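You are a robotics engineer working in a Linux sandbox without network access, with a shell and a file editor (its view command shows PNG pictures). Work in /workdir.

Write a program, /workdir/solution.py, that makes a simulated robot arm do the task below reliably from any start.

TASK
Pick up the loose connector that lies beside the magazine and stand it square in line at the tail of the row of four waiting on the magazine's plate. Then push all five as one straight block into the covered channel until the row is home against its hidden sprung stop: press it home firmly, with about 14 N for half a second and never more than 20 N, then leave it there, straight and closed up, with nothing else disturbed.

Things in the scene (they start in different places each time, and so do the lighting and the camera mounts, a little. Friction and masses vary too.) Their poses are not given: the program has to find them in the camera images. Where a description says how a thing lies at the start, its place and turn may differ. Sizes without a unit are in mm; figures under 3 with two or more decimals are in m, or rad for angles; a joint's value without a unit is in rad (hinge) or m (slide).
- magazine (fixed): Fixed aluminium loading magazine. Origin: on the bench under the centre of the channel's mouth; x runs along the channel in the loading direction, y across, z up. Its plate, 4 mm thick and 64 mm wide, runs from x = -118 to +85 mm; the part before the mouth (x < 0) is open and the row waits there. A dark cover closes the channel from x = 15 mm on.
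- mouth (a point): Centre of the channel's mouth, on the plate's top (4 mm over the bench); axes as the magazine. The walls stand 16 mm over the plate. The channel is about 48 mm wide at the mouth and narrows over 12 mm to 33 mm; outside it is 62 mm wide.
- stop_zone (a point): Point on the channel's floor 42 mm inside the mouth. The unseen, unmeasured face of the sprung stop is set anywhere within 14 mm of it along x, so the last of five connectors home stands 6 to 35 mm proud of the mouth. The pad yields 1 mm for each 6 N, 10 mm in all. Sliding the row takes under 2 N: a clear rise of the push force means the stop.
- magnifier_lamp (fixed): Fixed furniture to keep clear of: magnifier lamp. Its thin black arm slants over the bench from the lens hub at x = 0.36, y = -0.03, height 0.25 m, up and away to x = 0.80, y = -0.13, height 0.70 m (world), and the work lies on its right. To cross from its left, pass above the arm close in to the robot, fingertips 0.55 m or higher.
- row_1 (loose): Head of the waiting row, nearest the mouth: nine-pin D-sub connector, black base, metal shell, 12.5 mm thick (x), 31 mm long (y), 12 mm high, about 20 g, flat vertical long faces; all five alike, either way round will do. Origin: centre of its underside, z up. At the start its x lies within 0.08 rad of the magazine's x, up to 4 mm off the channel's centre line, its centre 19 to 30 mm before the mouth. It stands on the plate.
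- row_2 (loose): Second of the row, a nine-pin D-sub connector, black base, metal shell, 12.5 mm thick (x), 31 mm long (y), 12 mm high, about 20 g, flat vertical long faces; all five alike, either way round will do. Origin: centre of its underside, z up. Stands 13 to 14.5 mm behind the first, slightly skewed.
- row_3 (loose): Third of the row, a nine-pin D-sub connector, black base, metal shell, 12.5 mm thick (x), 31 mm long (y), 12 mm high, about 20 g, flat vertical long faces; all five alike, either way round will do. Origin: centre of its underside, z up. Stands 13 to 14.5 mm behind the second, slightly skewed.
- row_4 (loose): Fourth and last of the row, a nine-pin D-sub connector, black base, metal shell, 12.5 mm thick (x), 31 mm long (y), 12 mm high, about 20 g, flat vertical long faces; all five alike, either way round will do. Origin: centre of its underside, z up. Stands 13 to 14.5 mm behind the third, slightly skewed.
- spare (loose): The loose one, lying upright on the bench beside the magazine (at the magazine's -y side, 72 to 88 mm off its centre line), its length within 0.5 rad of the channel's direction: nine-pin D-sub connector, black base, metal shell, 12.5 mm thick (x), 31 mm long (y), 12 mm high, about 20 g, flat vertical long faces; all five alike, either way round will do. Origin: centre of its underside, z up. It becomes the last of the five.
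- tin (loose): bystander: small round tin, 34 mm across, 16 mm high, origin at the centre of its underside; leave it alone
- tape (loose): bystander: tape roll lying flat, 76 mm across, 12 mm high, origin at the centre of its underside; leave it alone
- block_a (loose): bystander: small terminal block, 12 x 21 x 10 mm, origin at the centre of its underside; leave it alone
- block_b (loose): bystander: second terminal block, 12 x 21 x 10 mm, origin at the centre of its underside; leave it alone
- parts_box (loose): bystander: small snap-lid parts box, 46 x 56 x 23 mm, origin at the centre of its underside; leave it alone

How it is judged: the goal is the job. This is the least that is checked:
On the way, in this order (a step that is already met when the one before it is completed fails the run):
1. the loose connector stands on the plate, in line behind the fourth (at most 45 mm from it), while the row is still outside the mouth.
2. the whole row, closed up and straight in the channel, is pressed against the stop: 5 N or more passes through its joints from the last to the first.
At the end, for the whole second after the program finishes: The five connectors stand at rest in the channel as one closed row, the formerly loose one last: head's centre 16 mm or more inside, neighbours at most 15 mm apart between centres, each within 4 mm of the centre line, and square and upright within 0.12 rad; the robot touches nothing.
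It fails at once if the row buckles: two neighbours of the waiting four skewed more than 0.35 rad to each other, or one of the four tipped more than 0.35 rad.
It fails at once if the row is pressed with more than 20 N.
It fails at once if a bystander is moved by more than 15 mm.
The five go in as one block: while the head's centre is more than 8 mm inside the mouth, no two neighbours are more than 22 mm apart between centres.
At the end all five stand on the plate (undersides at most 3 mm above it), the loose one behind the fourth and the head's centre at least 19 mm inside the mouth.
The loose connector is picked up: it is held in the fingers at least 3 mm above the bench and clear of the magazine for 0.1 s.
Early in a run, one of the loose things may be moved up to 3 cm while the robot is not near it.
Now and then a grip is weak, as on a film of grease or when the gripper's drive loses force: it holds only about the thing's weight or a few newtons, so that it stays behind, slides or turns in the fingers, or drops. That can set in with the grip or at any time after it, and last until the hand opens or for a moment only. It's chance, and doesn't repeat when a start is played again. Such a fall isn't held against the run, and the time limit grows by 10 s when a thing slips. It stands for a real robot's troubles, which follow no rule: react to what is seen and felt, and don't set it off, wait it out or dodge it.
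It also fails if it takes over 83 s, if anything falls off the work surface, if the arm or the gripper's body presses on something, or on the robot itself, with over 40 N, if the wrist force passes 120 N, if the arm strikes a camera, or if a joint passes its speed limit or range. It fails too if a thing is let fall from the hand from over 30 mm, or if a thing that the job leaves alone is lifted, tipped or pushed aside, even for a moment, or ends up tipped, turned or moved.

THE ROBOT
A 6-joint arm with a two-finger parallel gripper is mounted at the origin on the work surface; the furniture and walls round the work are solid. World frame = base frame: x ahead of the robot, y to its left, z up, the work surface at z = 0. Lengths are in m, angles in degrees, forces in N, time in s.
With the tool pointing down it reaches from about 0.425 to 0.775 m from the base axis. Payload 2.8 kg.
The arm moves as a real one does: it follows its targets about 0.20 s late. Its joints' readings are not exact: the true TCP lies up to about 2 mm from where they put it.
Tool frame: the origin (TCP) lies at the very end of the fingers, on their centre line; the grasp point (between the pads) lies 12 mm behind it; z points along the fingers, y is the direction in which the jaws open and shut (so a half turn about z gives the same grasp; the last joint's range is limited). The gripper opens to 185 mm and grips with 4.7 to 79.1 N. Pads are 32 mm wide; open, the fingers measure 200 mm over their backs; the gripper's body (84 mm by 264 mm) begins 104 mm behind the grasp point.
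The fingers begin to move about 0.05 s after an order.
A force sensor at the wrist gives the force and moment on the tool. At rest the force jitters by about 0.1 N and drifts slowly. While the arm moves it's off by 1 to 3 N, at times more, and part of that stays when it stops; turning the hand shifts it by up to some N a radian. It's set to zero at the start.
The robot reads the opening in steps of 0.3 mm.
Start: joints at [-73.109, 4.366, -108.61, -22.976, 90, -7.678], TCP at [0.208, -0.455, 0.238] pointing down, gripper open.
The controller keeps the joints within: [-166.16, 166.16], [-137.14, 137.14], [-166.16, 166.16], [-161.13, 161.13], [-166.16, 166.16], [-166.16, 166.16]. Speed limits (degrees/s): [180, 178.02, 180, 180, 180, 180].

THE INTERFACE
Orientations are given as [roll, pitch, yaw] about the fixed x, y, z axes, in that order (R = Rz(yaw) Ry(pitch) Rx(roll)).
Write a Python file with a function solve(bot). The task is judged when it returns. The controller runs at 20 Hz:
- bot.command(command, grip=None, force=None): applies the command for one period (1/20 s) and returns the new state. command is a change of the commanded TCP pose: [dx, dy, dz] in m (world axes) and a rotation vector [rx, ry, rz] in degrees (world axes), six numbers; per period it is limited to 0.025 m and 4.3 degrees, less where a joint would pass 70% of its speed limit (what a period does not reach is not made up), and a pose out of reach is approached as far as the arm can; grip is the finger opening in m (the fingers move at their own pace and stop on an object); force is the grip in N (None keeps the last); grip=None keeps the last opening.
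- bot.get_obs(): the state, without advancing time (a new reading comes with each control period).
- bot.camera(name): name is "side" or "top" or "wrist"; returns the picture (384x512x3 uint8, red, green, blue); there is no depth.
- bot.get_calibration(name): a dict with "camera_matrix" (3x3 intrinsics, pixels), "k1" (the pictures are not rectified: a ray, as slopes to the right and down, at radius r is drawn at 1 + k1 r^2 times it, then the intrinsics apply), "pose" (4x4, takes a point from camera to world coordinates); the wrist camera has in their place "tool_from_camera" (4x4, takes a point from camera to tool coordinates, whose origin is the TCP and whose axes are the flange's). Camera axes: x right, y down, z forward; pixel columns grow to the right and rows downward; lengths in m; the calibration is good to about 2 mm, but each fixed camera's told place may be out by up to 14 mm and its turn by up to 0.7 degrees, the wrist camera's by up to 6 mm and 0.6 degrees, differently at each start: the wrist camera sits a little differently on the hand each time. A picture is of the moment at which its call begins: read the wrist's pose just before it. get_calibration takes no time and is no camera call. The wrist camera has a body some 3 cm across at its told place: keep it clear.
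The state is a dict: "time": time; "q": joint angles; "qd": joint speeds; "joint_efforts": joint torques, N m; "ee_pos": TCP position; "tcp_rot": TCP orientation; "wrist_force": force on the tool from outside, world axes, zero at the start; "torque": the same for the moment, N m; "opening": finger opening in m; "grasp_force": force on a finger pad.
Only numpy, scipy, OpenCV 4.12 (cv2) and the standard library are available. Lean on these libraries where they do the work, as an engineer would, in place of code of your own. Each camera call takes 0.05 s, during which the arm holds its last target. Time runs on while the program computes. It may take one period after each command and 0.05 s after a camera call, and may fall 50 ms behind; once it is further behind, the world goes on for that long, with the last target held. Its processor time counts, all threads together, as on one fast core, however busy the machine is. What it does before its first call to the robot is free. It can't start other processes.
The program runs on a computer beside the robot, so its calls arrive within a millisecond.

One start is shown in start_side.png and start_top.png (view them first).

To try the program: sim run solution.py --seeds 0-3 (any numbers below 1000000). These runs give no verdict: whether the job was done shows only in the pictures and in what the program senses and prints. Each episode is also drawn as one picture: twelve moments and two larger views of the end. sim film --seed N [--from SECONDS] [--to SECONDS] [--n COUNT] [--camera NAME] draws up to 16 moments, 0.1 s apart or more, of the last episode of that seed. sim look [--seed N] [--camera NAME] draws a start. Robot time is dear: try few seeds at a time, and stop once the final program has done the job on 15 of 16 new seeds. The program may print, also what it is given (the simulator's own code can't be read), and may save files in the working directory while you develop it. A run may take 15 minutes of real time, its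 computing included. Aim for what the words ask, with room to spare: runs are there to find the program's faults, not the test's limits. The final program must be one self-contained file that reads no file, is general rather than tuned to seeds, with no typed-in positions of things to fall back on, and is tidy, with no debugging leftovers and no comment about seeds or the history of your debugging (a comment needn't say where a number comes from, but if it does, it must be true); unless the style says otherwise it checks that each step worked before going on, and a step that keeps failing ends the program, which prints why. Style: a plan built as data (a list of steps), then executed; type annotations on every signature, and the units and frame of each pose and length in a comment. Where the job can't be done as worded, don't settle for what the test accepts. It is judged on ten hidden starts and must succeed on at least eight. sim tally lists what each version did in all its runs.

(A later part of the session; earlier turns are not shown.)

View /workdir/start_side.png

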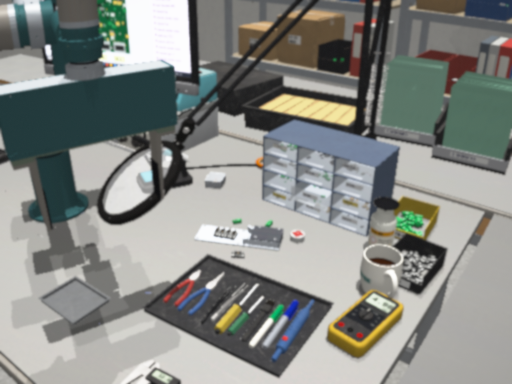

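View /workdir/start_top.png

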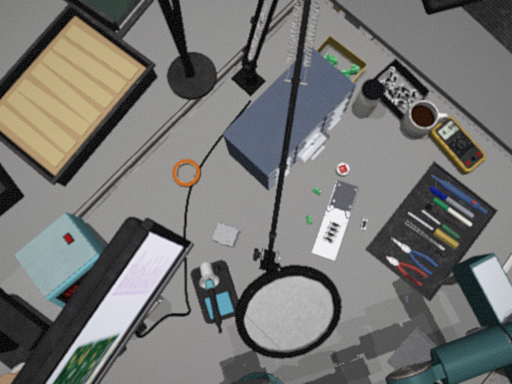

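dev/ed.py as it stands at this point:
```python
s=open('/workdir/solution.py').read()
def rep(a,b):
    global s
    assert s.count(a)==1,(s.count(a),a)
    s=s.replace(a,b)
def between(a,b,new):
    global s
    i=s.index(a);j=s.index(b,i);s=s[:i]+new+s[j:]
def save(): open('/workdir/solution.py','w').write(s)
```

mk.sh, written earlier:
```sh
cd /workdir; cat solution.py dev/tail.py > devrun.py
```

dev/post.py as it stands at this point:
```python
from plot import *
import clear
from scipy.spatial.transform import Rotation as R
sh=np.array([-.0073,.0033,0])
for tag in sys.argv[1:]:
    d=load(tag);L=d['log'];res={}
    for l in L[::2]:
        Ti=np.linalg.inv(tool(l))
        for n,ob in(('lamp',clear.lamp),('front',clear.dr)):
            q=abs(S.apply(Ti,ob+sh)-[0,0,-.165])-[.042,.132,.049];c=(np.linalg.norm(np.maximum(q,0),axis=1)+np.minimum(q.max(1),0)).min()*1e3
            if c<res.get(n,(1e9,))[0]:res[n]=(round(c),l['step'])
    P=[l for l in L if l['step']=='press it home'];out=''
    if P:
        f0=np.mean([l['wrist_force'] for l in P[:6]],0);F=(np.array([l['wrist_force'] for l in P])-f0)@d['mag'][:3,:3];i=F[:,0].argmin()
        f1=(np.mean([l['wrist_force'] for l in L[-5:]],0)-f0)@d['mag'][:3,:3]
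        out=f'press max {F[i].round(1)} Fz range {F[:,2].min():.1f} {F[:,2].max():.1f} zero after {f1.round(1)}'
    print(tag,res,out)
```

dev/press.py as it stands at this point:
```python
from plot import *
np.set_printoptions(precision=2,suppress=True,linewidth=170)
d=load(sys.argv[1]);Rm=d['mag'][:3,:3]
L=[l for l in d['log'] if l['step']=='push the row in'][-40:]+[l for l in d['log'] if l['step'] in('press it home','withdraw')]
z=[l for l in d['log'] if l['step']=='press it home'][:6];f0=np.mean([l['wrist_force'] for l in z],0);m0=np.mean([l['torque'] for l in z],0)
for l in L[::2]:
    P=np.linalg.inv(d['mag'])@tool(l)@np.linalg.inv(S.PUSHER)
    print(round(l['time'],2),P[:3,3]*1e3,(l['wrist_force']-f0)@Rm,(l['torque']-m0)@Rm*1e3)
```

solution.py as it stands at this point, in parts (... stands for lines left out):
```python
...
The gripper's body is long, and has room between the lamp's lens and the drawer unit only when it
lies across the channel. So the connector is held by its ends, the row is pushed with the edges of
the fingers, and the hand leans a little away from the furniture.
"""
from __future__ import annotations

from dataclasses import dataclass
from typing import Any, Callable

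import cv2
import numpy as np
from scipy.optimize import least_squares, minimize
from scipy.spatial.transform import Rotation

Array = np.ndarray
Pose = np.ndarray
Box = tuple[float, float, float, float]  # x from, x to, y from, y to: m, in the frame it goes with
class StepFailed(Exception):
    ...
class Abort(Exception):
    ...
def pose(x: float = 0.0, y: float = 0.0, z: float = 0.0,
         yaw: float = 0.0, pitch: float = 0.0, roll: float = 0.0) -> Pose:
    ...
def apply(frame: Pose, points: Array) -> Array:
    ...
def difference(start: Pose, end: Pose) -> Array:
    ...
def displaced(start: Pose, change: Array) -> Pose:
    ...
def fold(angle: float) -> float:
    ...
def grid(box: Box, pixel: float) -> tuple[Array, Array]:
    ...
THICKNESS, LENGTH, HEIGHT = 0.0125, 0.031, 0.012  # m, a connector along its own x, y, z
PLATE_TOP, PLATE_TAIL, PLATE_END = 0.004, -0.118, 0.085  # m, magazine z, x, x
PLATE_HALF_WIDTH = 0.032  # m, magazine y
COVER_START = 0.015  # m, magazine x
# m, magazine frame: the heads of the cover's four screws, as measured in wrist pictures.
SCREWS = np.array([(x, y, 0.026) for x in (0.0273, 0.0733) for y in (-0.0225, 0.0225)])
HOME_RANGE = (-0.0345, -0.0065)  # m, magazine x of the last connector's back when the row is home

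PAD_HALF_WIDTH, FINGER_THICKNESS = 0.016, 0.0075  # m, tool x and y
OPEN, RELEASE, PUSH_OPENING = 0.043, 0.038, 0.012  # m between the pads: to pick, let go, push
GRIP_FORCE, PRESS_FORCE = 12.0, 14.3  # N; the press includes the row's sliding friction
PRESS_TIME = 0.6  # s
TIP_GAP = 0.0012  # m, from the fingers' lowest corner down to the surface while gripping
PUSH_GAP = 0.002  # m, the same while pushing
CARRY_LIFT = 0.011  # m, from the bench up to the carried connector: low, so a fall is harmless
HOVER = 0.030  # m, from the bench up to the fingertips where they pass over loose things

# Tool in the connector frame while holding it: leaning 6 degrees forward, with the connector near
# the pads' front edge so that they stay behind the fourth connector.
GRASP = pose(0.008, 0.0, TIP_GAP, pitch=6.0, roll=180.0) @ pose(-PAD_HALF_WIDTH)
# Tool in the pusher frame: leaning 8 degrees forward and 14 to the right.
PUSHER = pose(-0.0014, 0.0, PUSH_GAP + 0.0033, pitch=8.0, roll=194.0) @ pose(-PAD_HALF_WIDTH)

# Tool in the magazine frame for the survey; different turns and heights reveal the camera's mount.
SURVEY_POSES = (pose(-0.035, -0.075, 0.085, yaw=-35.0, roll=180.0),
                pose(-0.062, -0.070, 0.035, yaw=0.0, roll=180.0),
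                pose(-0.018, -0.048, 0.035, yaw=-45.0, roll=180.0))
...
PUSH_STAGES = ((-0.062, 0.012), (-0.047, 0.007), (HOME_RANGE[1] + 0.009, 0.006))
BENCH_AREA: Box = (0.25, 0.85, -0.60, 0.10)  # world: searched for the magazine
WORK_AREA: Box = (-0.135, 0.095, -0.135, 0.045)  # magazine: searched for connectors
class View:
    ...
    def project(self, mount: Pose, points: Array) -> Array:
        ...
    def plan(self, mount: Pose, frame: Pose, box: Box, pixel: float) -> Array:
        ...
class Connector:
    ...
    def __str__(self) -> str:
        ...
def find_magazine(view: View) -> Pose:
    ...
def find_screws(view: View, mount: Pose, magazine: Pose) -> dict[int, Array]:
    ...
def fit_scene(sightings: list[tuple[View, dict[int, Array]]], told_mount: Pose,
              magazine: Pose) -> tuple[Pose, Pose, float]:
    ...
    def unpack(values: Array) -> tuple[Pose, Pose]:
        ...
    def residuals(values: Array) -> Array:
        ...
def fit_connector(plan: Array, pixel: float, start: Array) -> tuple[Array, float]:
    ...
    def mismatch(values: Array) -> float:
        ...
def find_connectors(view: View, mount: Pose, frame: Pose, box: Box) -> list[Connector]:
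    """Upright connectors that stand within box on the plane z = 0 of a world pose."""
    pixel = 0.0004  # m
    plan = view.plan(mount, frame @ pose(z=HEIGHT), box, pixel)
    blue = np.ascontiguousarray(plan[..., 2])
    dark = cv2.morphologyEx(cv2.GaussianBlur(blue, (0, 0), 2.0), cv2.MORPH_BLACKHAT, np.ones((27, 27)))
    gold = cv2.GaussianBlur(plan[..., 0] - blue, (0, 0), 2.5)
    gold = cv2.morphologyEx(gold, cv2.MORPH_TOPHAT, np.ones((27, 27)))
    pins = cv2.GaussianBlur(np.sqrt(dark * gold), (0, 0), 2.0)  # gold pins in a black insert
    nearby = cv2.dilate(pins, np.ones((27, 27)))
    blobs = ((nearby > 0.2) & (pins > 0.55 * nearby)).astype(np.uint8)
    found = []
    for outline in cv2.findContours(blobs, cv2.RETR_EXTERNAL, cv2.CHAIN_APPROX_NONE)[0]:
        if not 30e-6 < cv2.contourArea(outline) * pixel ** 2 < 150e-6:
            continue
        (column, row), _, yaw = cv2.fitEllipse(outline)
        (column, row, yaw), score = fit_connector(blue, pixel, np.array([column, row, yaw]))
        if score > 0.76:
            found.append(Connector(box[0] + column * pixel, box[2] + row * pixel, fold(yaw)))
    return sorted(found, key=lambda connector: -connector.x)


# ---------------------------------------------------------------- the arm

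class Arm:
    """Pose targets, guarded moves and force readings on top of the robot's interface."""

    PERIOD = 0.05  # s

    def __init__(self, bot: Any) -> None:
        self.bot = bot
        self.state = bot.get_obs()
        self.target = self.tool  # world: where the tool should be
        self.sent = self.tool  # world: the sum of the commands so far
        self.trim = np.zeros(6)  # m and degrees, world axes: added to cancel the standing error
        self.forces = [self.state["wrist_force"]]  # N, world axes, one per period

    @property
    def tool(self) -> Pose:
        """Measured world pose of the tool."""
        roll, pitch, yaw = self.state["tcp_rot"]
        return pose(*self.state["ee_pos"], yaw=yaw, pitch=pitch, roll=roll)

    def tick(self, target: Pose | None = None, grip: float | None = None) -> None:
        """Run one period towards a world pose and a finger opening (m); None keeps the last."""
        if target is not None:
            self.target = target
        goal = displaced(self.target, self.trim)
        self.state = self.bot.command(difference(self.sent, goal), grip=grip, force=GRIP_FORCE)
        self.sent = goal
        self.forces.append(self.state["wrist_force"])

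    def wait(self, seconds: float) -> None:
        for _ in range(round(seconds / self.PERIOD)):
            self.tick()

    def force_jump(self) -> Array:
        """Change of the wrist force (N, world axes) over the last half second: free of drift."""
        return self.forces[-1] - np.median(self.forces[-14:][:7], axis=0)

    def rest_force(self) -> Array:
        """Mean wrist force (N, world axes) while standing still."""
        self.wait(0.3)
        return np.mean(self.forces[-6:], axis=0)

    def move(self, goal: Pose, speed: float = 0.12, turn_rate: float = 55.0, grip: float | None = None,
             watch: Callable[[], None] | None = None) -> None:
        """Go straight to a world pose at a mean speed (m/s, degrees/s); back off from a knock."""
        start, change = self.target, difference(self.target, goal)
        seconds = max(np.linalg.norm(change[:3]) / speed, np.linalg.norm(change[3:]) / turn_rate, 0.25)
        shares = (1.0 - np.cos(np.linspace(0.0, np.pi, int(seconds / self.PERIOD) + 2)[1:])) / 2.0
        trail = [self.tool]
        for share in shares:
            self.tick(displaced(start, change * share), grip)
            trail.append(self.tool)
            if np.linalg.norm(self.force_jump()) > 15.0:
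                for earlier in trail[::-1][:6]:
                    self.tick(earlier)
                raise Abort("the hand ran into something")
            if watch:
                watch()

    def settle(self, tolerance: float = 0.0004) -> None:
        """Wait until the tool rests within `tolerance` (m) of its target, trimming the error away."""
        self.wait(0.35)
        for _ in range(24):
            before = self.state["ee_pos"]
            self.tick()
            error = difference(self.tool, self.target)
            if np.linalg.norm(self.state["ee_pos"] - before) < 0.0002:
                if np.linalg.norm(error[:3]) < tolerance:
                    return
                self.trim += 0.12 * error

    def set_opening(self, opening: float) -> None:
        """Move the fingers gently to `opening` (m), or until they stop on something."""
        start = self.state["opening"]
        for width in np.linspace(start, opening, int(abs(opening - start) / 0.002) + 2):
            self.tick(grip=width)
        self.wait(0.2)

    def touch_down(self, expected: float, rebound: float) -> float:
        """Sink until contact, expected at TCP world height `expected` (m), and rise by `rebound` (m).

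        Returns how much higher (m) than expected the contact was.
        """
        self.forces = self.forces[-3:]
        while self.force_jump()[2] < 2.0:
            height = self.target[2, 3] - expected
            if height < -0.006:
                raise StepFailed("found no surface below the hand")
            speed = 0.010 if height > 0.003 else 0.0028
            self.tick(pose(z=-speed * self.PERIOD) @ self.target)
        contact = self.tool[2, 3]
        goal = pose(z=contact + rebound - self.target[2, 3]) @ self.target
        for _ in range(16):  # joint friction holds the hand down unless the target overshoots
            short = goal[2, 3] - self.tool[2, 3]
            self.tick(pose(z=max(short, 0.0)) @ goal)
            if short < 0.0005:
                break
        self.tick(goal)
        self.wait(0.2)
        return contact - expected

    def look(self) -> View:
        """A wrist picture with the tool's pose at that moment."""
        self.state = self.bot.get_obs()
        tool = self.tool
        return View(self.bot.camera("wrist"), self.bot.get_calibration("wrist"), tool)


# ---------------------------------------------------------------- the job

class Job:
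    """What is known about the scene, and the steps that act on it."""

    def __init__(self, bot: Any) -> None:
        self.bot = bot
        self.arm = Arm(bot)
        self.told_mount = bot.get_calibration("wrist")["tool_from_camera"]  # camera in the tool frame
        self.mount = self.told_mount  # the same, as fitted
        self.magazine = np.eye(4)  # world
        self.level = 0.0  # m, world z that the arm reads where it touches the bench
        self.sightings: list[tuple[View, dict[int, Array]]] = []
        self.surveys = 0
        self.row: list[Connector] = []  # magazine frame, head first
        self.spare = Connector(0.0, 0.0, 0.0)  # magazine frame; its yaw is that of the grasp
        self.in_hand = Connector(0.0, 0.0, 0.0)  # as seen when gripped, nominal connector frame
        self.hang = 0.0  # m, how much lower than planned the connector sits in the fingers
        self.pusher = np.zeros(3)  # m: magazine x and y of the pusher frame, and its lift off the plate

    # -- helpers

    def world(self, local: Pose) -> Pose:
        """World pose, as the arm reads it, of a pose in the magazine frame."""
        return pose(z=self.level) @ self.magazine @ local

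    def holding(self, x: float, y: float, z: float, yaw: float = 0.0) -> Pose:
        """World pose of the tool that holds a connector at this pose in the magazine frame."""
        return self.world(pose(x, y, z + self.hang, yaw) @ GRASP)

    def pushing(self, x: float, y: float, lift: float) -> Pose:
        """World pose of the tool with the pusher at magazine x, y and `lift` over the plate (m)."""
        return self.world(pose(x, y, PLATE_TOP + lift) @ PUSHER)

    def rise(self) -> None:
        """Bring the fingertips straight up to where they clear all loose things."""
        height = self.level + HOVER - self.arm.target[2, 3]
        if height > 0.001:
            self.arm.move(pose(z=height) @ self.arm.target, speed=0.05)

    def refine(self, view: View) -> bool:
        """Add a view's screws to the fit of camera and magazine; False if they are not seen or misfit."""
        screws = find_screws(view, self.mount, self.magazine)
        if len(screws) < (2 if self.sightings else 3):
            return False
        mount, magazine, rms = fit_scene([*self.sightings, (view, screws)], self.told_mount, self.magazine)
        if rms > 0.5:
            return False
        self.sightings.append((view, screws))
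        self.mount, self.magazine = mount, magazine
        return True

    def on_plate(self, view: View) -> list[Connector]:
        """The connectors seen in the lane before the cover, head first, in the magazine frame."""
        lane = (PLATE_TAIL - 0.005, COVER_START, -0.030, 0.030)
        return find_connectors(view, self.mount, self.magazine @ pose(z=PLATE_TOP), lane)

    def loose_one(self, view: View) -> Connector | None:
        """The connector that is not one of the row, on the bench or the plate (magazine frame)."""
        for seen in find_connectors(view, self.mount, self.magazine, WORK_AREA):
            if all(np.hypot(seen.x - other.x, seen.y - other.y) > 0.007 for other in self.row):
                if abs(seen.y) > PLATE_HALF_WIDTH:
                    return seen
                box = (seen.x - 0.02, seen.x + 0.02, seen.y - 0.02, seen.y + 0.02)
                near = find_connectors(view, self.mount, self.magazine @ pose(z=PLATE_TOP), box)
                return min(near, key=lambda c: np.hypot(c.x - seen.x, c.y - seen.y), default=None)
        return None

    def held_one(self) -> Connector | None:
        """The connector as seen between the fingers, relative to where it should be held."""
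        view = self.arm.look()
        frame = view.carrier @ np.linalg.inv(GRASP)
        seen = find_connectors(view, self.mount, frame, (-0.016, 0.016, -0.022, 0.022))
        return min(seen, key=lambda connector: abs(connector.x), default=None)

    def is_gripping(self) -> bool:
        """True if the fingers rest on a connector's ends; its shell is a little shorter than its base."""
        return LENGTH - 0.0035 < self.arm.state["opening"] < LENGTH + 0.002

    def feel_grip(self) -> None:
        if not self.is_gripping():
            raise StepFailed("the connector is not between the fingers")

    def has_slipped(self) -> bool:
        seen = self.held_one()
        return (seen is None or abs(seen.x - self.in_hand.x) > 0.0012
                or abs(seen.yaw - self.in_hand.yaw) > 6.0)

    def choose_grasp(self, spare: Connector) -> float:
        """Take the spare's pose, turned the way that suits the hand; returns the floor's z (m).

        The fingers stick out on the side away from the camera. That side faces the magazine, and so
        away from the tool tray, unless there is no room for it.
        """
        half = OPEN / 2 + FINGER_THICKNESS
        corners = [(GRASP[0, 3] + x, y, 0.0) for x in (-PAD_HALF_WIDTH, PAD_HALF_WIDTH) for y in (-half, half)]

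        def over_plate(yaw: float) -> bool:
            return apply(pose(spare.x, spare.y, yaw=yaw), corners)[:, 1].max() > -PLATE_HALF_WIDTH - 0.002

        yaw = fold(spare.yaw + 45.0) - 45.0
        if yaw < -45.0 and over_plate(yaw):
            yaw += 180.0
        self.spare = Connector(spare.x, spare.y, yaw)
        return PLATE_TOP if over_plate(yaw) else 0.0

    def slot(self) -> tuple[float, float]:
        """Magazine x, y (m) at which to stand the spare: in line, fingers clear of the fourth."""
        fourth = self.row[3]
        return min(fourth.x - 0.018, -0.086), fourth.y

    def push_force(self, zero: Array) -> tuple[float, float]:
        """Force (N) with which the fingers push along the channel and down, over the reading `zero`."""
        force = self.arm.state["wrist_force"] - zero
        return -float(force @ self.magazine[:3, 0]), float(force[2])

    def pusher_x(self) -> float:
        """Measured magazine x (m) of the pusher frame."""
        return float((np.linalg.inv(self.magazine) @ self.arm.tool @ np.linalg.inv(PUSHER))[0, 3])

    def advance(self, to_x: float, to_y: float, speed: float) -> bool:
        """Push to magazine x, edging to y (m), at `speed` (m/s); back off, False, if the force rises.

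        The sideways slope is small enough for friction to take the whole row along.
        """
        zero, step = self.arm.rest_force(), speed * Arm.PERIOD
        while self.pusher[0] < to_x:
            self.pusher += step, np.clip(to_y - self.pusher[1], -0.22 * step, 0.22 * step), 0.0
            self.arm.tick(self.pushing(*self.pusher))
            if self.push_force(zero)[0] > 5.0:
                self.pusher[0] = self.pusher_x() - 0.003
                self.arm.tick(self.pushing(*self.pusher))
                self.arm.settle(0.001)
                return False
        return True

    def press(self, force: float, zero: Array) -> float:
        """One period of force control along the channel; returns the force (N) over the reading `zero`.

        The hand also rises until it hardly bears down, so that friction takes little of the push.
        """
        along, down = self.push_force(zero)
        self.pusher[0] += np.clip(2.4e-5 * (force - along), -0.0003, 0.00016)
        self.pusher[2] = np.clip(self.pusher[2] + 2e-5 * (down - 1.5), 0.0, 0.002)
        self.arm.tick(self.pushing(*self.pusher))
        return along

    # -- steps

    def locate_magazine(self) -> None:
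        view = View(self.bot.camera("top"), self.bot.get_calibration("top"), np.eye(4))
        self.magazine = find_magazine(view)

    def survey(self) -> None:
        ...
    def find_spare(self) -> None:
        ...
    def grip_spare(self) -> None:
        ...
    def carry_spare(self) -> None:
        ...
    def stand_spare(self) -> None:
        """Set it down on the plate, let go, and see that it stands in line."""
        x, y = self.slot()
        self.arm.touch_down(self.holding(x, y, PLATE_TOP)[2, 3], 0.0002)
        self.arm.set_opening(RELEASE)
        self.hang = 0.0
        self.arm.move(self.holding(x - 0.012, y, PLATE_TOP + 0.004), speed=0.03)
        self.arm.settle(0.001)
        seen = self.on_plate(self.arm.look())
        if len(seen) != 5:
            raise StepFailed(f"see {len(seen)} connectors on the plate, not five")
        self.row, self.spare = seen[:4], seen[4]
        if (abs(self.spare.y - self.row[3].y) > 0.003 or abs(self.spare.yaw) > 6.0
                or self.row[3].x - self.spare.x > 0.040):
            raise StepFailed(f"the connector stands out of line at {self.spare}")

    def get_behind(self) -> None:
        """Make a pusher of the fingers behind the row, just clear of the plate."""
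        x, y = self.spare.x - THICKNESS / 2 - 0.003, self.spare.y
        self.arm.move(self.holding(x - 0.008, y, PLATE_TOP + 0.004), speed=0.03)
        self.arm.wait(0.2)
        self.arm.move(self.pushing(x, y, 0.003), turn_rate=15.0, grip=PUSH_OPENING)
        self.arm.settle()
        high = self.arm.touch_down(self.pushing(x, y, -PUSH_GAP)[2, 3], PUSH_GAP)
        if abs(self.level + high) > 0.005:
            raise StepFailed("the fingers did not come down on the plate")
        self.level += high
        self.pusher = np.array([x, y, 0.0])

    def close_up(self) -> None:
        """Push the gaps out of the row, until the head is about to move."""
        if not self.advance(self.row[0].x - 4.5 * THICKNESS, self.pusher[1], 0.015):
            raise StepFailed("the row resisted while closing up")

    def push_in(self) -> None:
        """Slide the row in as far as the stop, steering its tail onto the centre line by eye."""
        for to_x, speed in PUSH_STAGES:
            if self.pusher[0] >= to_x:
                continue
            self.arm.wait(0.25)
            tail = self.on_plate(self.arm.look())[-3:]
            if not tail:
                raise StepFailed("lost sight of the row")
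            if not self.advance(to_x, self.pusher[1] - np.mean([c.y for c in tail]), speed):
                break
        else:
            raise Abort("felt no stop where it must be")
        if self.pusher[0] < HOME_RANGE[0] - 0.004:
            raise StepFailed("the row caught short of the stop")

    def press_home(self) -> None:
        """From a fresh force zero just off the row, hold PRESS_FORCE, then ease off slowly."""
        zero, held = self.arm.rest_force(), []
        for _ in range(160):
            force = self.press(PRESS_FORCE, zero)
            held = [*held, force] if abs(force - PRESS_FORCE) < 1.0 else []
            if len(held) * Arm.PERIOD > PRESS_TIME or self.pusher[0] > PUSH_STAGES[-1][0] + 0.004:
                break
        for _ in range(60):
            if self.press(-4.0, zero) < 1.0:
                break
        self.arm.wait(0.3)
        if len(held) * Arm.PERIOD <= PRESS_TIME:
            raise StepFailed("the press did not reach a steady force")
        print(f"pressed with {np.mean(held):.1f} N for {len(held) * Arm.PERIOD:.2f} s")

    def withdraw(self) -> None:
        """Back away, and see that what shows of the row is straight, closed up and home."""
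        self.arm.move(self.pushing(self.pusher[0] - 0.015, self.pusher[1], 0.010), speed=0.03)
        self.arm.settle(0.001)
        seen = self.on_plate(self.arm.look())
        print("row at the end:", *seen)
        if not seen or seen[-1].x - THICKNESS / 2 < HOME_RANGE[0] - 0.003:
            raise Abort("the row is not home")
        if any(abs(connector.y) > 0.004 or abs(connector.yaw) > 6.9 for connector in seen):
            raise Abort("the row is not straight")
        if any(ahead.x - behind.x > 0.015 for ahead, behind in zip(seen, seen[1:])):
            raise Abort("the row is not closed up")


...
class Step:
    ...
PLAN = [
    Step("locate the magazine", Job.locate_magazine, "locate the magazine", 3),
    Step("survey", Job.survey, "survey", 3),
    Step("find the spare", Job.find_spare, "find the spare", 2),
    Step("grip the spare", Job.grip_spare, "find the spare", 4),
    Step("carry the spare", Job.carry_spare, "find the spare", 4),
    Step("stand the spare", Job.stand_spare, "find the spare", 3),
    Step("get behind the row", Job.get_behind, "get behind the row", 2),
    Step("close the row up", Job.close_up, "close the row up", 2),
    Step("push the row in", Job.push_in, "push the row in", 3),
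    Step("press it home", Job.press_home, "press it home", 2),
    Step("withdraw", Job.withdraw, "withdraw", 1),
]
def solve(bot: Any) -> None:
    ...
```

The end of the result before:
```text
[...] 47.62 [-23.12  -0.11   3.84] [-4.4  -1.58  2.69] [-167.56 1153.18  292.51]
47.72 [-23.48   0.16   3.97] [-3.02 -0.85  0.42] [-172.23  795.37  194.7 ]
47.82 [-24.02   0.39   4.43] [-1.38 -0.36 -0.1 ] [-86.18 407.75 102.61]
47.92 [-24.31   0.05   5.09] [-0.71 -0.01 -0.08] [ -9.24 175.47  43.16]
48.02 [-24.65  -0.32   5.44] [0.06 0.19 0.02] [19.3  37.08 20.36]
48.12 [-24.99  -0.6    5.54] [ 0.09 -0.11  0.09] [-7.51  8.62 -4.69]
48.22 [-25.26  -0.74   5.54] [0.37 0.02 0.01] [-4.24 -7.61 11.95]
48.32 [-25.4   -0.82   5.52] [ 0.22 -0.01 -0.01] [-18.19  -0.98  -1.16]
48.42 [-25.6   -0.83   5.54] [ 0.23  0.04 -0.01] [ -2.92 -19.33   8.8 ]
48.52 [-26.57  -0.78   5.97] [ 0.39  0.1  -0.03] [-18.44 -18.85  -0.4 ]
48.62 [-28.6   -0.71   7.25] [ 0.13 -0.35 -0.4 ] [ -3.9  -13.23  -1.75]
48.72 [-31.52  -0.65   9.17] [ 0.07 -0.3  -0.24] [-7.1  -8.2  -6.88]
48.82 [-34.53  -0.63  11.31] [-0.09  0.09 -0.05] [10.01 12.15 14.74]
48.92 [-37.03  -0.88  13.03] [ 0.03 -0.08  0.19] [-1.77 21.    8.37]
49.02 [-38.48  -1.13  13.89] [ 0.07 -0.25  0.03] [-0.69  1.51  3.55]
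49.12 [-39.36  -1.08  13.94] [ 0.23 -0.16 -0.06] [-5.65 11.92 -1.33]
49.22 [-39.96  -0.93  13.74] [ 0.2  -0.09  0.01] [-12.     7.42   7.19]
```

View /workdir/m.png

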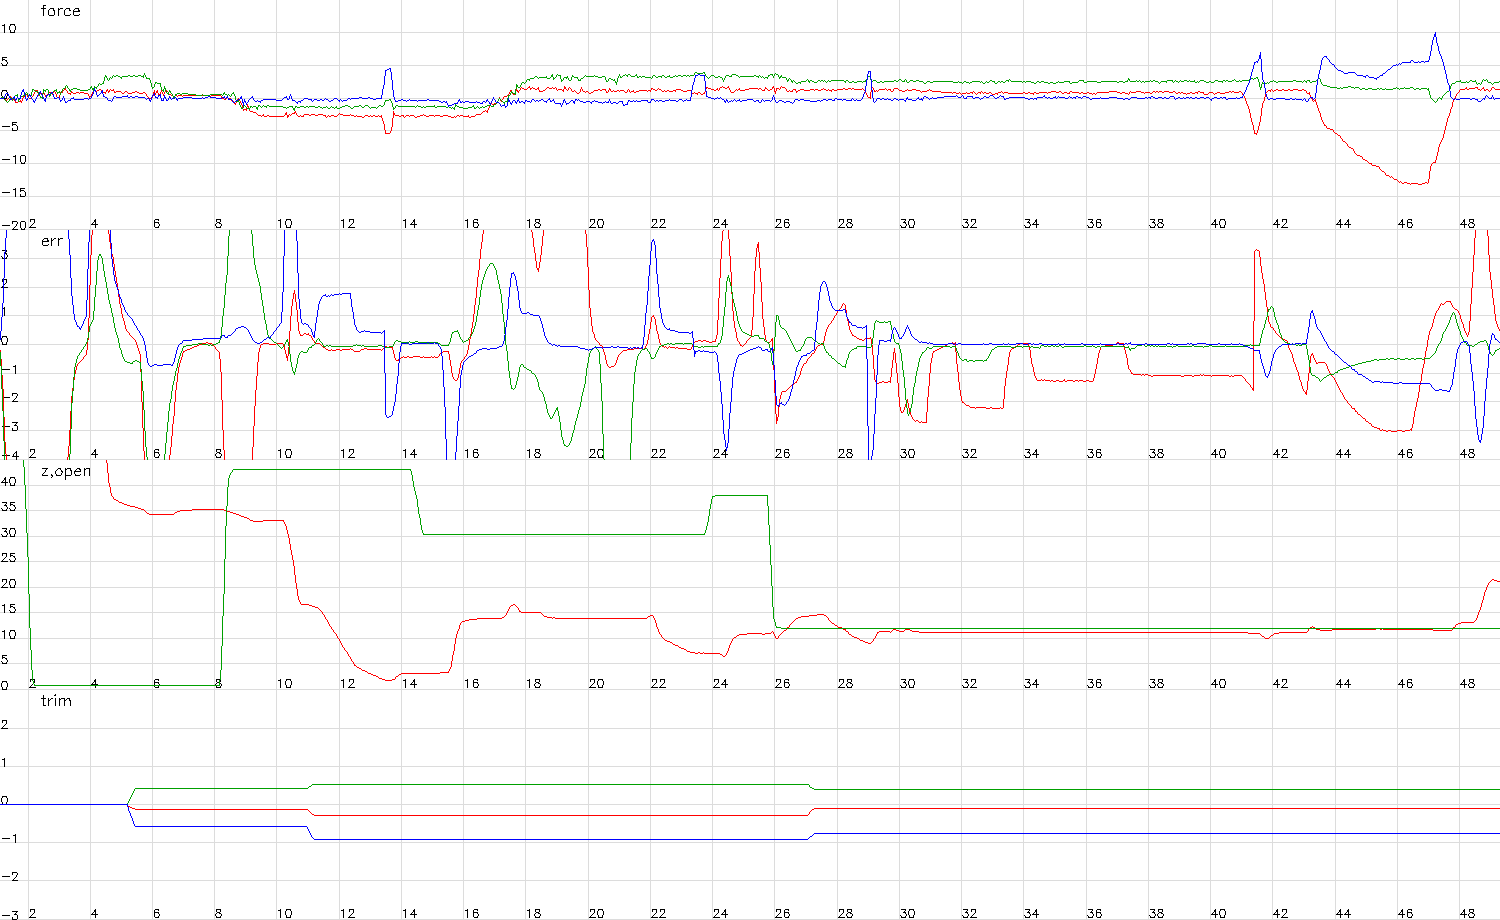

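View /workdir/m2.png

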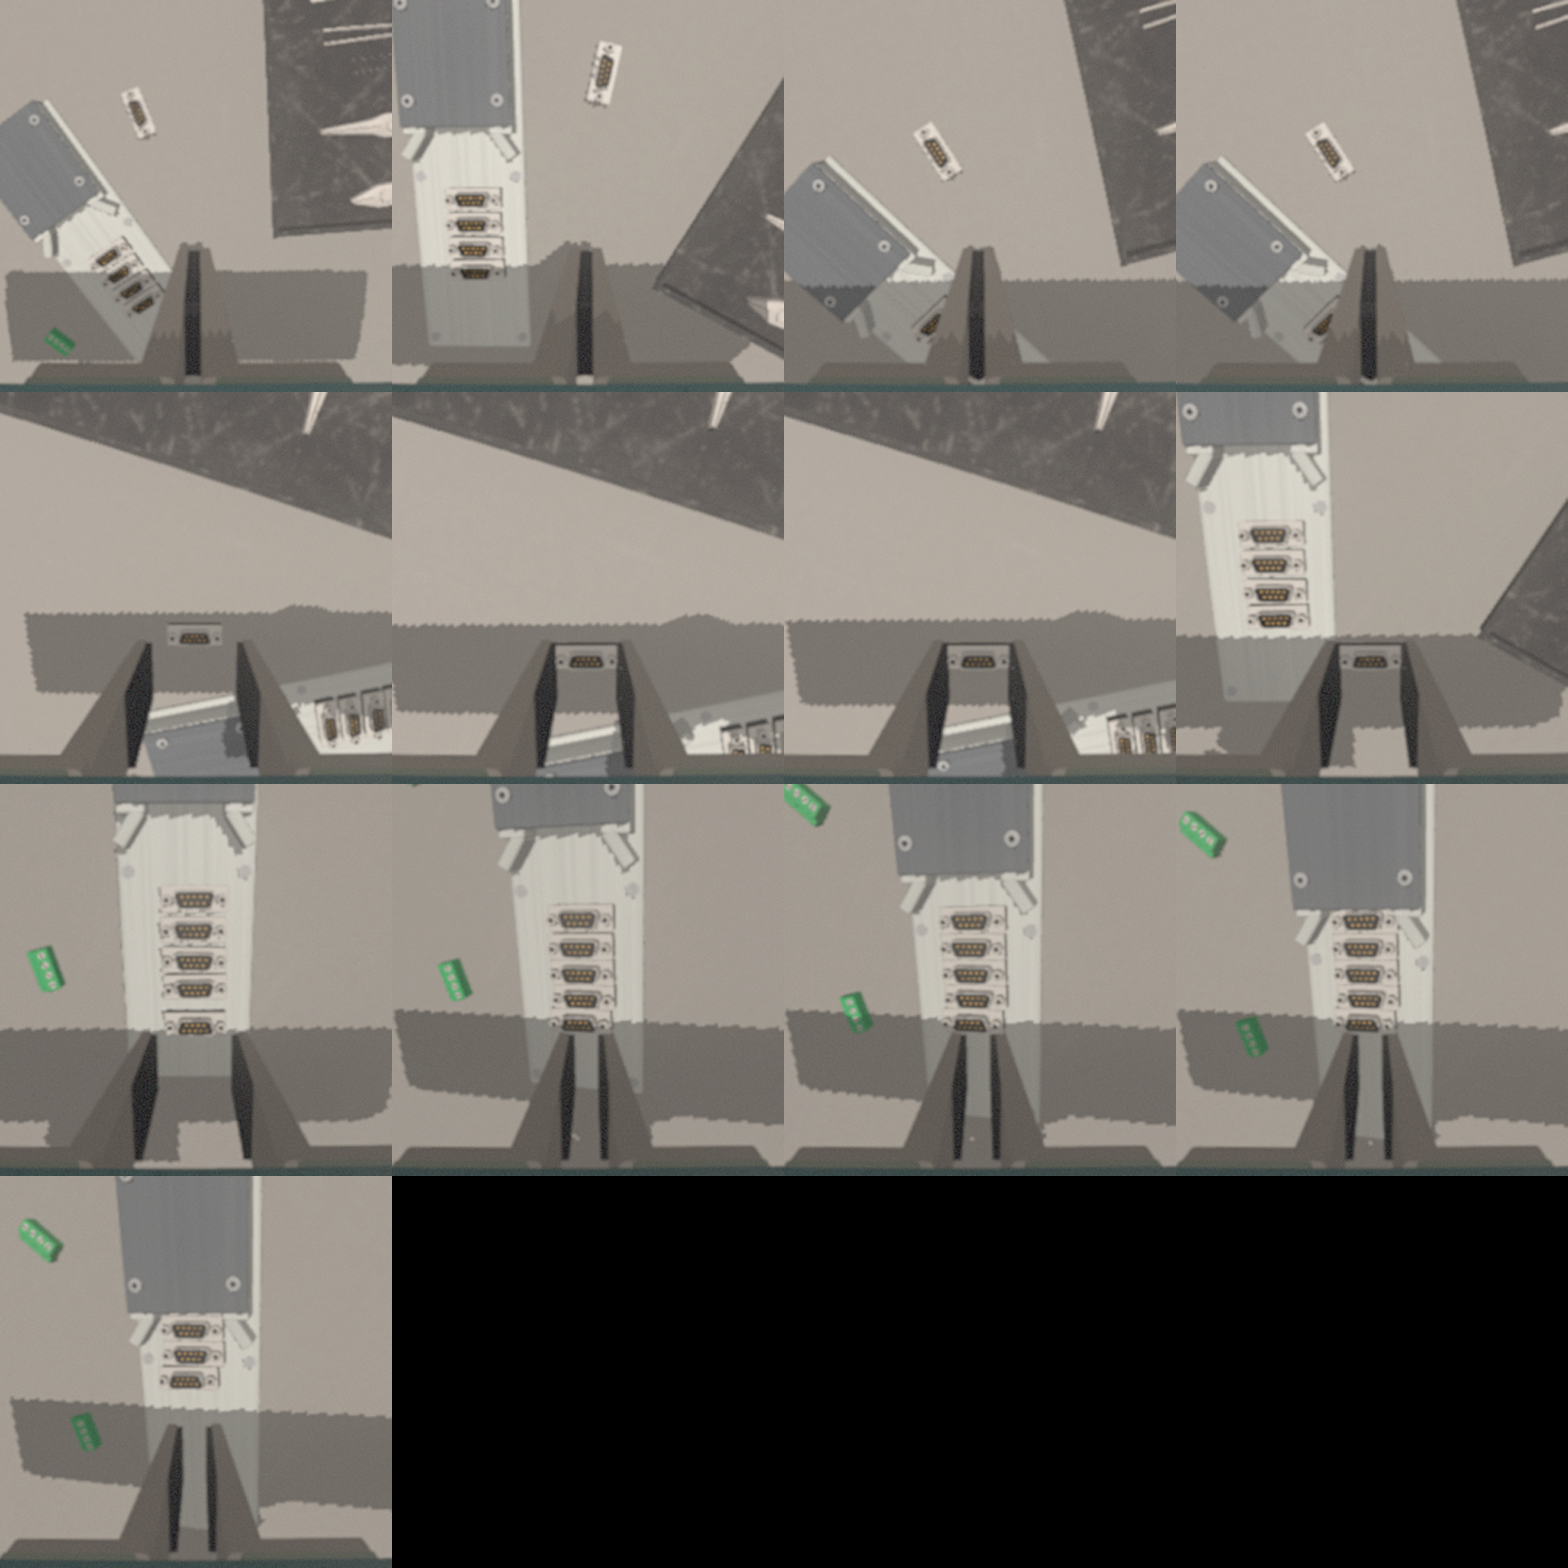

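```bash
cd /workdir/dev; python3 - <<'E'
from ed import *
rep("# Tool in the pusher frame","""# Tool in the connector frame after letting go: the fingers just behind it.
BEHIND = pose(-0.0095, 0.0, 0.005, pitch=10.0, roll=180.0) @ pose(-PAD_HALF_WIDTH)
# Tool in the pusher frame""")
rep("self.arm.move(self.holding(x - 0.012, y, PLATE_TOP + 0.004), speed=0.03)","self.arm.move(self.world(pose(x, y, PLATE_TOP) @ BEHIND), speed=0.025)")
rep("""        self.arm.move(self.holding(x - 0.008, y, PLATE_TOP + 0.004), speed=0.03)
        self.arm.wait(0.2)
""","""        self.arm.move(self.world(pose(self.spare.x, y, PLATE_TOP) @ BEHIND), speed=0.025)
""")
rep("GRIP_FORCE, PRESS_FORCE = 12.0, 14.3  # N; the press includes the row's sliding friction","GRIP_FORCE, PRESS_FORCE = 12.0, 14.2  # N")
rep("""lift off the plate
""","""lift off the plate
        self.sliding = np.zeros(3)  # N, world axes: the wrist's reading while the row slides freely
""")
between("    def push_force(","    # -- steps","""    def push_force(self) -> tuple[float, float]:
        \"\"\"Force (N) with which the fingers push along the channel and down, over that of sliding.\"\"\"
        force = self.arm.state["wrist_force"] - self.sliding
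        return -float(force @ self.magazine[:3, 0]), float(force[2])

    def pusher_seen(self) -> Array:
        \"\"\"Magazine x, y (m) of the pusher frame according to the joints.\"\"\"
        return (np.linalg.inv(self.magazine) @ self.arm.tool @ np.linalg.inv(PUSHER))[:2, 3]

    def advance(self, to_x: float, to_y: float, speed: float) -> bool:
        \"\"\"Push to magazine x, edging to y (m), at `speed` (m/s); stop with False if the force rises.

        The sideways slope is small enough for friction to take the whole row along.
        \"\"\"
        step = speed * Arm.PERIOD
        while self.pusher[0] < to_x:
            self.pusher += step, np.clip(to_y - self.pusher[1], -0.22 * step, 0.22 * step), 0.0
            self.arm.tick(self.pushing(*self.pusher))
            self.sliding = np.median(self.arm.forces[-40:], axis=0)
            if self.push_force()[0] > 4.5:
                return False
        return True

    def give_way(self, reason: str) -> NoReturn:
        \"\"\"Take the load off a row that has caught on something, and fail the step.\"\"\"
        self.pusher[0] = self.pusher_seen()[0] - 0.003
        self.arm.tick(self.pushing(*self.pusher))
        self.arm.wait(1.2)
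        raise StepFailed(reason)

    def press(self, force: float, line: float, max_lift: float) -> float:
        \"\"\"One period of control towards `force` (N) along the channel; returns the force felt.

        The hand keeps to magazine y = `line` (m), so as not to drag the last connector aside. The arm
        sags under the load, so its target rises, by up to `max_lift` (m), until it hardly bears down.
        \"\"\"
        along, down = self.push_force()
        self.pusher[0] += np.clip(3.5e-5 * (force - along), -0.00014, 0.0002)
        self.pusher[1] += 0.2 * (line - self.pusher_seen()[1])
        self.pusher[2] = np.clip(self.pusher[2] + 3e-5 * (down - 2.0), 0.0, max_lift)
        self.arm.tick(self.pushing(*self.pusher))
        return along

""")
rep("from typing import Any, Callable","from typing import Any, Callable, NoReturn")
between("    def rest_force(","    def move(","")
between("    def close_up(","    def withdraw(","""    def close_up(self) -> None:
        \"\"\"Push the gaps out of the row, until the head is about to move.\"\"\"
        self.pusher[0] += 0.003  # the hand swerves as its joints reverse: get that over before contact
        self.arm.move(self.pushing(*self.pusher), speed=0.012)
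        self.arm.wait(0.6)
        if not self.advance(self.row[0].x - 4.5 * THICKNESS, self.pusher[1], 0.015):
            self.give_way("the row resisted while closing up")

    def push_in(self) -> None:
        \"\"\"Slide the row in as far as the stop, steering its tail onto the centre line by eye.\"\"\"
        for to_x, speed in PUSH_STAGES:
            if self.pusher[0] >= to_x:
                continue
            self.arm.wait(0.3)
            tail = self.on_plate(self.arm.look())[-3:]
            if not tail:
                raise StepFailed("lost sight of the row")
            if not self.advance(to_x, self.pusher[1] - np.mean([c.y for c in tail]), speed):
                break
        else:
            raise Abort("felt no stop where it must be")
        if self.pusher_seen()[0] < HOME_RANGE[0] - 0.001:
            self.give_way("the row caught short of the stop")

    def press_home(self) -> None:
        \"\"\"Raise the force to PRESS_FORCE, hold it, then let the stop's spring ease the row back.\"\"\"
        line, held = self.pusher_seen()[1], []
        for _ in range(160):
            force = self.press(PRESS_FORCE, line, 0.004)
            held = [*held, force] if abs(force - PRESS_FORCE) < 0.8 else []
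            if len(held) > PRESS_PERIODS or self.pusher_seen()[0] > PUSH_STAGES[-1][0]:
                break
        for _ in range(100):
            force = self.press(-10.0, line, 0.004 * np.clip(force / PRESS_FORCE, 0.0, 1.0))
            if force < 0.3:
                break
        self.arm.wait(0.2)
        if len(held) <= PRESS_PERIODS:
            raise StepFailed("the press did not reach a steady force")
        print(f"pressed with {np.mean(held):.1f} N")

""")
rep("PRESS_TIME = 0.6  # s","PRESS_PERIODS = 11  # control periods for which the press is held: a good half second")
rep("""        self.arm.move(self.pushing(self.pusher[0] - 0.015, self.pusher[1], 0.010), speed=0.03)
""","""        x, y, _ = self.pusher
        self.arm.move(self.pushing(x - 0.004, y, 0.0), speed=0.012)
        self.arm.move(self.pushing(x - 0.016, y, 0.010), speed=0.03)
""")
rep("        self.forces = self.forces[-3:]\n","        self.forces = self.forces[-3:]  # forget earlier contacts\n")
save()
s=open('post.py').read()
s=s.replace("f0=np.mean([l['wrist_force'] for l in P[:6]],0)","f0=np.median([l['wrist_force'] for l in L if l['step']=='push the row in'][-40:],0)").replace("out=f'press max","out=f'n>13N {(F[:,0]<-13).sum()} press max")
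open('post.py','w').write(s)
s=open('press.py').read()
s=s.replace("z=[l for l in d['log'] if l['step']=='press it home'][:6]","z=L[:10]")
open('press.py','w').write(s)
E
sh mk.sh; cd ..; sim run devrun.py --seeds 1,23,55; cd dev; python3 press.py 477_196 | tail -62
```

```text
seed 1: ran (51.59 s, 5.34 s of it while the program computed)
  peaks (forces smoothed over 0.04 s; joint_speed as a share of its limit): {'wrist_N': 14.48, 'joint_speed': 0.46}
  printed:
    [7.7] survey: mag [  0.477  -0.196 -11.179] row (-24.7 mm, -3.4 mm, 0.5 deg) (-39.1 mm, -2.9 mm, 0.3 deg) (-53.5 mm, -3.2 mm, -1.5 deg) (-66.9 mm, -3.4 mm, 0.3 deg)
    [16.9] grip the spare: (42.0 mm, -76.2 mm, -102.7 deg) inhand (0.3 mm, -0.2 mm, -0.1 deg) level 0.1 open 30.3
    [27.1] stand the spare: (-24.2 mm, -3.5 mm, 0.6 deg) (-38.3 mm, -3.0 mm, -0.0 deg) (-52.9 mm, -3.3 mm, -1.7 deg) (-66.0 mm, -3.5 mm, 0.4 deg) (-85.9 mm, -3.5 mm, 0.3 deg)
    [31.3] get behind the row: level -0.4
    [42.9] push the row in: pusher [-22.    0.1   0. ]
    pressed with 13.7 N
    row at the end: (5.2 mm, 0.1 mm, 0.4 deg) (-7.7 mm, -0.4 mm, 0.5 deg) (-20.1 mm, -2.0 mm, 1.6 deg)
    done: the row is home
    log 477_196
seed 23: ran (53.03 s, 5.38 s of it while the program computed)
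  peaks (forces smoothed over 0.04 s; joint_speed as a share of its limit): {'wrist_N': 14.16, 'joint_speed': 0.46}
  printed:
    [7.9] survey: mag [  0.504  -0.247 -26.656] row (-23.1 mm, -0.2 mm, -1.5 deg) (-37.5 mm, 0.1 mm, -1.8 deg) (-51.2 mm, 0.6 mm, -0.5 deg) (-65.5 mm, 1.3 mm, -0.1 deg)
    [16.3] grip the spare: (41.1 mm, -87.8 mm, -104.3 deg) inhand (0.3 mm, 0.1 mm, 1.4 deg) level 0.2 open 30.3
    [26.8] stand the spare: (-22.4 mm, -0.3 mm, -1.6 deg) (-37.2 mm, -0.2 mm, -1.5 deg) (-50.7 mm, 0.6 mm, -0.6 deg) (-65.3 mm, 1.3 mm, -0.0 deg) (-85.5 mm, 1.1 mm, 0.1 deg)
    [31.0] get behind the row: level -0.4
    [44.3] push the row in: pusher [-12.3  -0.2   0. ]
    pressed with 13.7 N
    row at the end: (2.1 mm, -0.2 mm, 0.3 deg) (-10.5 mm, -1.7 mm, 0.1 deg)
    done: the row is home
    log 504_247
seed 55: ran (52.87 s, 4.87 s of it while the program computed)
  peaks (forces smoothed over 0.04 s; joint_speed as a share of its limit): {'wrist_N': 14.36, 'joint_speed': 0.45}
  printed:
    [7.7] survey: mag [  0.588  -0.292 -24.463] row (-30.0 mm, 0.3 mm, 1.4 deg) (-44.4 mm, -0.3 mm, 2.2 deg) (-58.7 mm, -0.7 mm, 3.2 deg) (-72.0 mm, -1.4 mm, 0.6 deg)
    [16.4] grip the spare: (5.9 mm, -78.1 mm, -107.5 deg) inhand (0.5 mm, -0.1 mm, -0.0 deg) level 0.1 open 30.3
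    [26.9] stand the spare: (-29.7 mm, 0.1 mm, 0.9 deg) (-44.1 mm, -0.5 mm, 2.2 deg) (-57.8 mm, -1.0 mm, 1.7 deg) (-71.7 mm, -1.4 mm, 0.3 deg) (-89.6 mm, -1.4 mm, -0.0 deg)
    [31.2] get behind the row: level -0.5
    [44.1] push the row in: pusher [-16.9  -0.1   0. ]
    pressed with 13.7 N
    row at the end: (10.4 mm, -0.2 mm, 0.1 deg) (-2.4 mm, -0.6 mm, 0.6 deg) (-15.1 mm, -1.5 mm, 1.0 deg)
    done: the row is home
    log 588_292
seed 1 drawn, picture: /workdir/pics/film_12_1.png
seed 23 drawn, picture: /workdir/pics/film_12_23.png
seed 55 drawn, picture: /workdir/pics/film_12_55.png
3 run
43.95 [-21.71   0.36   3.3 ] [-11.69  -0.04   3.88] [ 276.96 2968.62  701.21]
44.05 [-21.61   0.33   3.33] [-12.28   0.12   3.7 ] [ 283.21 3016.86  729.72]
44.15 [-21.55   0.32   3.33] [-12.29   0.34   3.16] [ 271.03 3045.82  743.11]
44.25 [-21.53   0.3    3.33] [-12.37   0.3    2.68] [ 256.73 3047.85  744.55]
44.35 [-21.45   0.29   3.36] [-12.62   0.33   2.42] [ 247.71 3087.08  748.68]
44.45 [-21.4    0.25   3.36] [-12.76   0.39   2.5 ] [ 270.61 3137.27  779.21]
44.55 [-21.37   0.25   3.33] [-12.94   0.47   2.5 ] [ 289.14 3203.22  784.27]
44.65 [-21.3    0.22   3.35] [-13.17   0.48   2.57] [ 307.58 3249.93  792.74]
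44.75 [-21.27   0.23   3.34] [-13.48   0.52   2.56] [ 303.44 3301.93  812.4 ]
44.85 [-21.22   0.17   3.34] [-13.5    0.38   2.49] [ 308.27 3329.32  826.36]
44.95 [-21.21   0.19   3.34] [-13.64   0.44   2.37] [ 301.93 3360.55  827.98]
45.05 [-21.2    0.17   3.34] [-13.61   0.3    2.3 ] [ 287.54 3356.64  833.83]
45.15 [-21.17   0.18   3.35] [-13.81   0.4    2.16] [ 274.17 3376.55  828.19]
45.25 [-21.17   0.18   3.34] [-13.8    0.3    2.29] [ 277.45 3392.36  839.71]
45.35 [-21.13   0.15   3.37] [-13.84   0.36   2.26] [ 258.74 3397.15  840.78]
45.45 [-21.15   0.17   3.34] [-13.88   0.33   2.02] [ 256.5  3411.85  843.76]
45.55 [-21.12   0.14   3.36] [-14.07   0.33   2.08] [ 256.57 3424.19  829.08]
45.65 [-21.11   0.15   3.37] [-13.99   0.47   2.11] [ 255.78 3420.54  843.48]
45.75 [-21.15   0.16   3.34] [-13.9    0.4    2.06] [ 250.95 3430.09  839.86]
45.85 [-21.13   0.16   3.36] [-14.01   0.46   1.98] [ 253.86 3422.55  854.97]
45.95 [-21.13   0.14   3.36] [-13.94   0.26   2.09] [ 248.22 3415.87  849.5 ]
46.05 [-21.11   0.14   3.36] [-13.97   0.45   2.15] [ 251.21 3418.33  849.78]
46.15 [-21.12   0.19   3.37] [-13.86   0.39   2.02] [ 262.28 3410.04  854.52]
46.25 [-21.13   0.17   3.35] [-13.99   0.25   2.09] [ 251.95 3410.23  846.79]
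46.35 [-21.13   0.15   3.36] [-13.9    0.31   2.02] [ 257.63 3416.66  839.08]
46.45 [-21.12   0.17   3.36] [-14.09   0.26   2.14] [ 253.19 3418.4   838.66]
46.55 [-21.23   0.24   3.3 ] [-12.1   -0.63   3.73] [ 121.32 3002.37  747.09]
46.65 [-21.38   0.28   3.24] [-11.41  -1.15   5.13] [ 108.8  2876.1   712.93]
46.75 [-21.55   0.36   3.15] [-11.03  -1.78   7.05] [  77.46 2828.37  711.17]
46.85 [-21.77   0.5    3.22] [-9.89 -0.79  4.38] [ 107.86 2490.01  620.17]
46.95 [-22.02   0.61   3.34] [-9.18 -0.61  2.28] [ -13.33 2270.04  560.26]
47.05 [-22.3    0.75   3.35] [-8.18 -0.97  1.98] [ -88.23 2028.95  501.6 ]
47.15 [-22.37   0.8    3.33] [-7.91 -1.04  1.92] [ -87.89 1975.8   480.45]
47.25 [-22.4    0.81   3.31] [-7.98 -1.11  2.53] [-124.21 1964.65  478.89]
47.35 [-22.44   0.86   3.29] [-7.89 -1.55  3.23] [-147.51 1957.82  479.99]
47.45 [-22.55   0.82   3.23] [-7.47 -0.45  3.91] [ 165.43 1871.25  439.45]
47.55 [-22.74   0.75   3.22] [-6.62  0.26  3.16] [ 302.34 1691.99  393.33]
47.65 [-22.92   0.56   3.23] [-6.01  0.42  2.83] [ 303.61 1510.37  352.31]
47.75 [-23.01   0.37   3.22] [-5.7   0.9   3.52] [ 457.89 1484.17  332.23]
47.85 [-23.08   0.19   3.2 ] [-5.43  1.34  4.19] [ 589.8  1428.1   333.37]
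47.95 [-23.23   0.08   3.13] [-5.31  1.67  4.69] [ 688.43 1385.    318.77]
48.05 [-23.36   0.03   3.07] [-4.75  1.62  5.34] [ 757.57 1306.02  294.55]
48.15 [-23.5    0.02   3.08] [-3.86  1.45  3.76] [ 609.96 1050.48  242.94]
48.25 [-23.76  -0.37   3.29] [-2.81  0.77  1.52] [304.64 705.89 169.96]
48.35 [-24.31  -1.12   3.67] [-1.45  0.33 -0.22] [115.56 359.39 101.05]
48.45 [-24.55  -1.83   4.06] [-0.71  0.05 -0.  ] [ 58.02 166.44  44.29]
48.55 [-24.82  -2.02   4.15] [ 0.06 -0.13 -0.28] [-0.93 27.27  8.8 ]
48.65 [-25.27  -1.83   3.99] [ 0.21 -0.16 -0.29] [ -7.3  -59.36 -17.28]
48.75 [-25.69  -1.64   3.81] [ 0.37  0.06 -0.18] [ -9.13 -61.33 -15.95]
48.85 [-25.87  -1.55   3.76] [ 0.41 -0.1  -0.16] [ -7.66 -64.97 -29.4 ]
48.95 [-26.14  -1.39   3.75] [ 0.35 -0.2  -0.1 ] [-14.   -82.1  -20.73]
49.05 [-27.08  -0.95   3.7 ] [ 0.6  -0.17  0.03] [ -9.67 -77.44 -22.02]
49.15 [-28.52  -0.78   3.57] [ 0.32 -0.38 -0.07] [-22.46 -54.3  -12.26]
49.25 [-29.62  -0.9    3.59] [ 0.46 -0.16 -0.19] [-12.95 -68.16 -24.78]
49.35 [-30.76  -1.07   4.27] [ 0.42 -0.1  -0.57] [-11.86 -80.93 -20.15]
49.45 [-32.25  -1.49   6.3 ] [ 0.3  -0.21 -0.49] [-22.21 -69.02 -17.94]
49.55 [-34.39  -1.88   9.13] [ 0.34 -0.01  0.04] [ -3.73 -75.6  -18.05]
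49.65 [-37.69  -1.71  11.36] [-0.26 -0.47 -0.43] [ -8.16 -42.76 -19.29]
49.75 [-39.92  -1.61  12.91] [ 0.37 -0.56 -0.05] [  2.63 -53.9  -16.04]
49.85 [-41.05  -1.5   13.46] [ 0.38 -0.2  -0.12] [ -7.62 -57.63 -16.59]
49.95 [-41.61  -1.37  13.45] [ 0.31 -0.21 -0.1 ] [ -1.46 -62.41 -15.74]
50.05 [-41.86  -1.29  13.39] [ 0.34 -0.21 -0.17] [ -9.   -74.17 -22.41]
```

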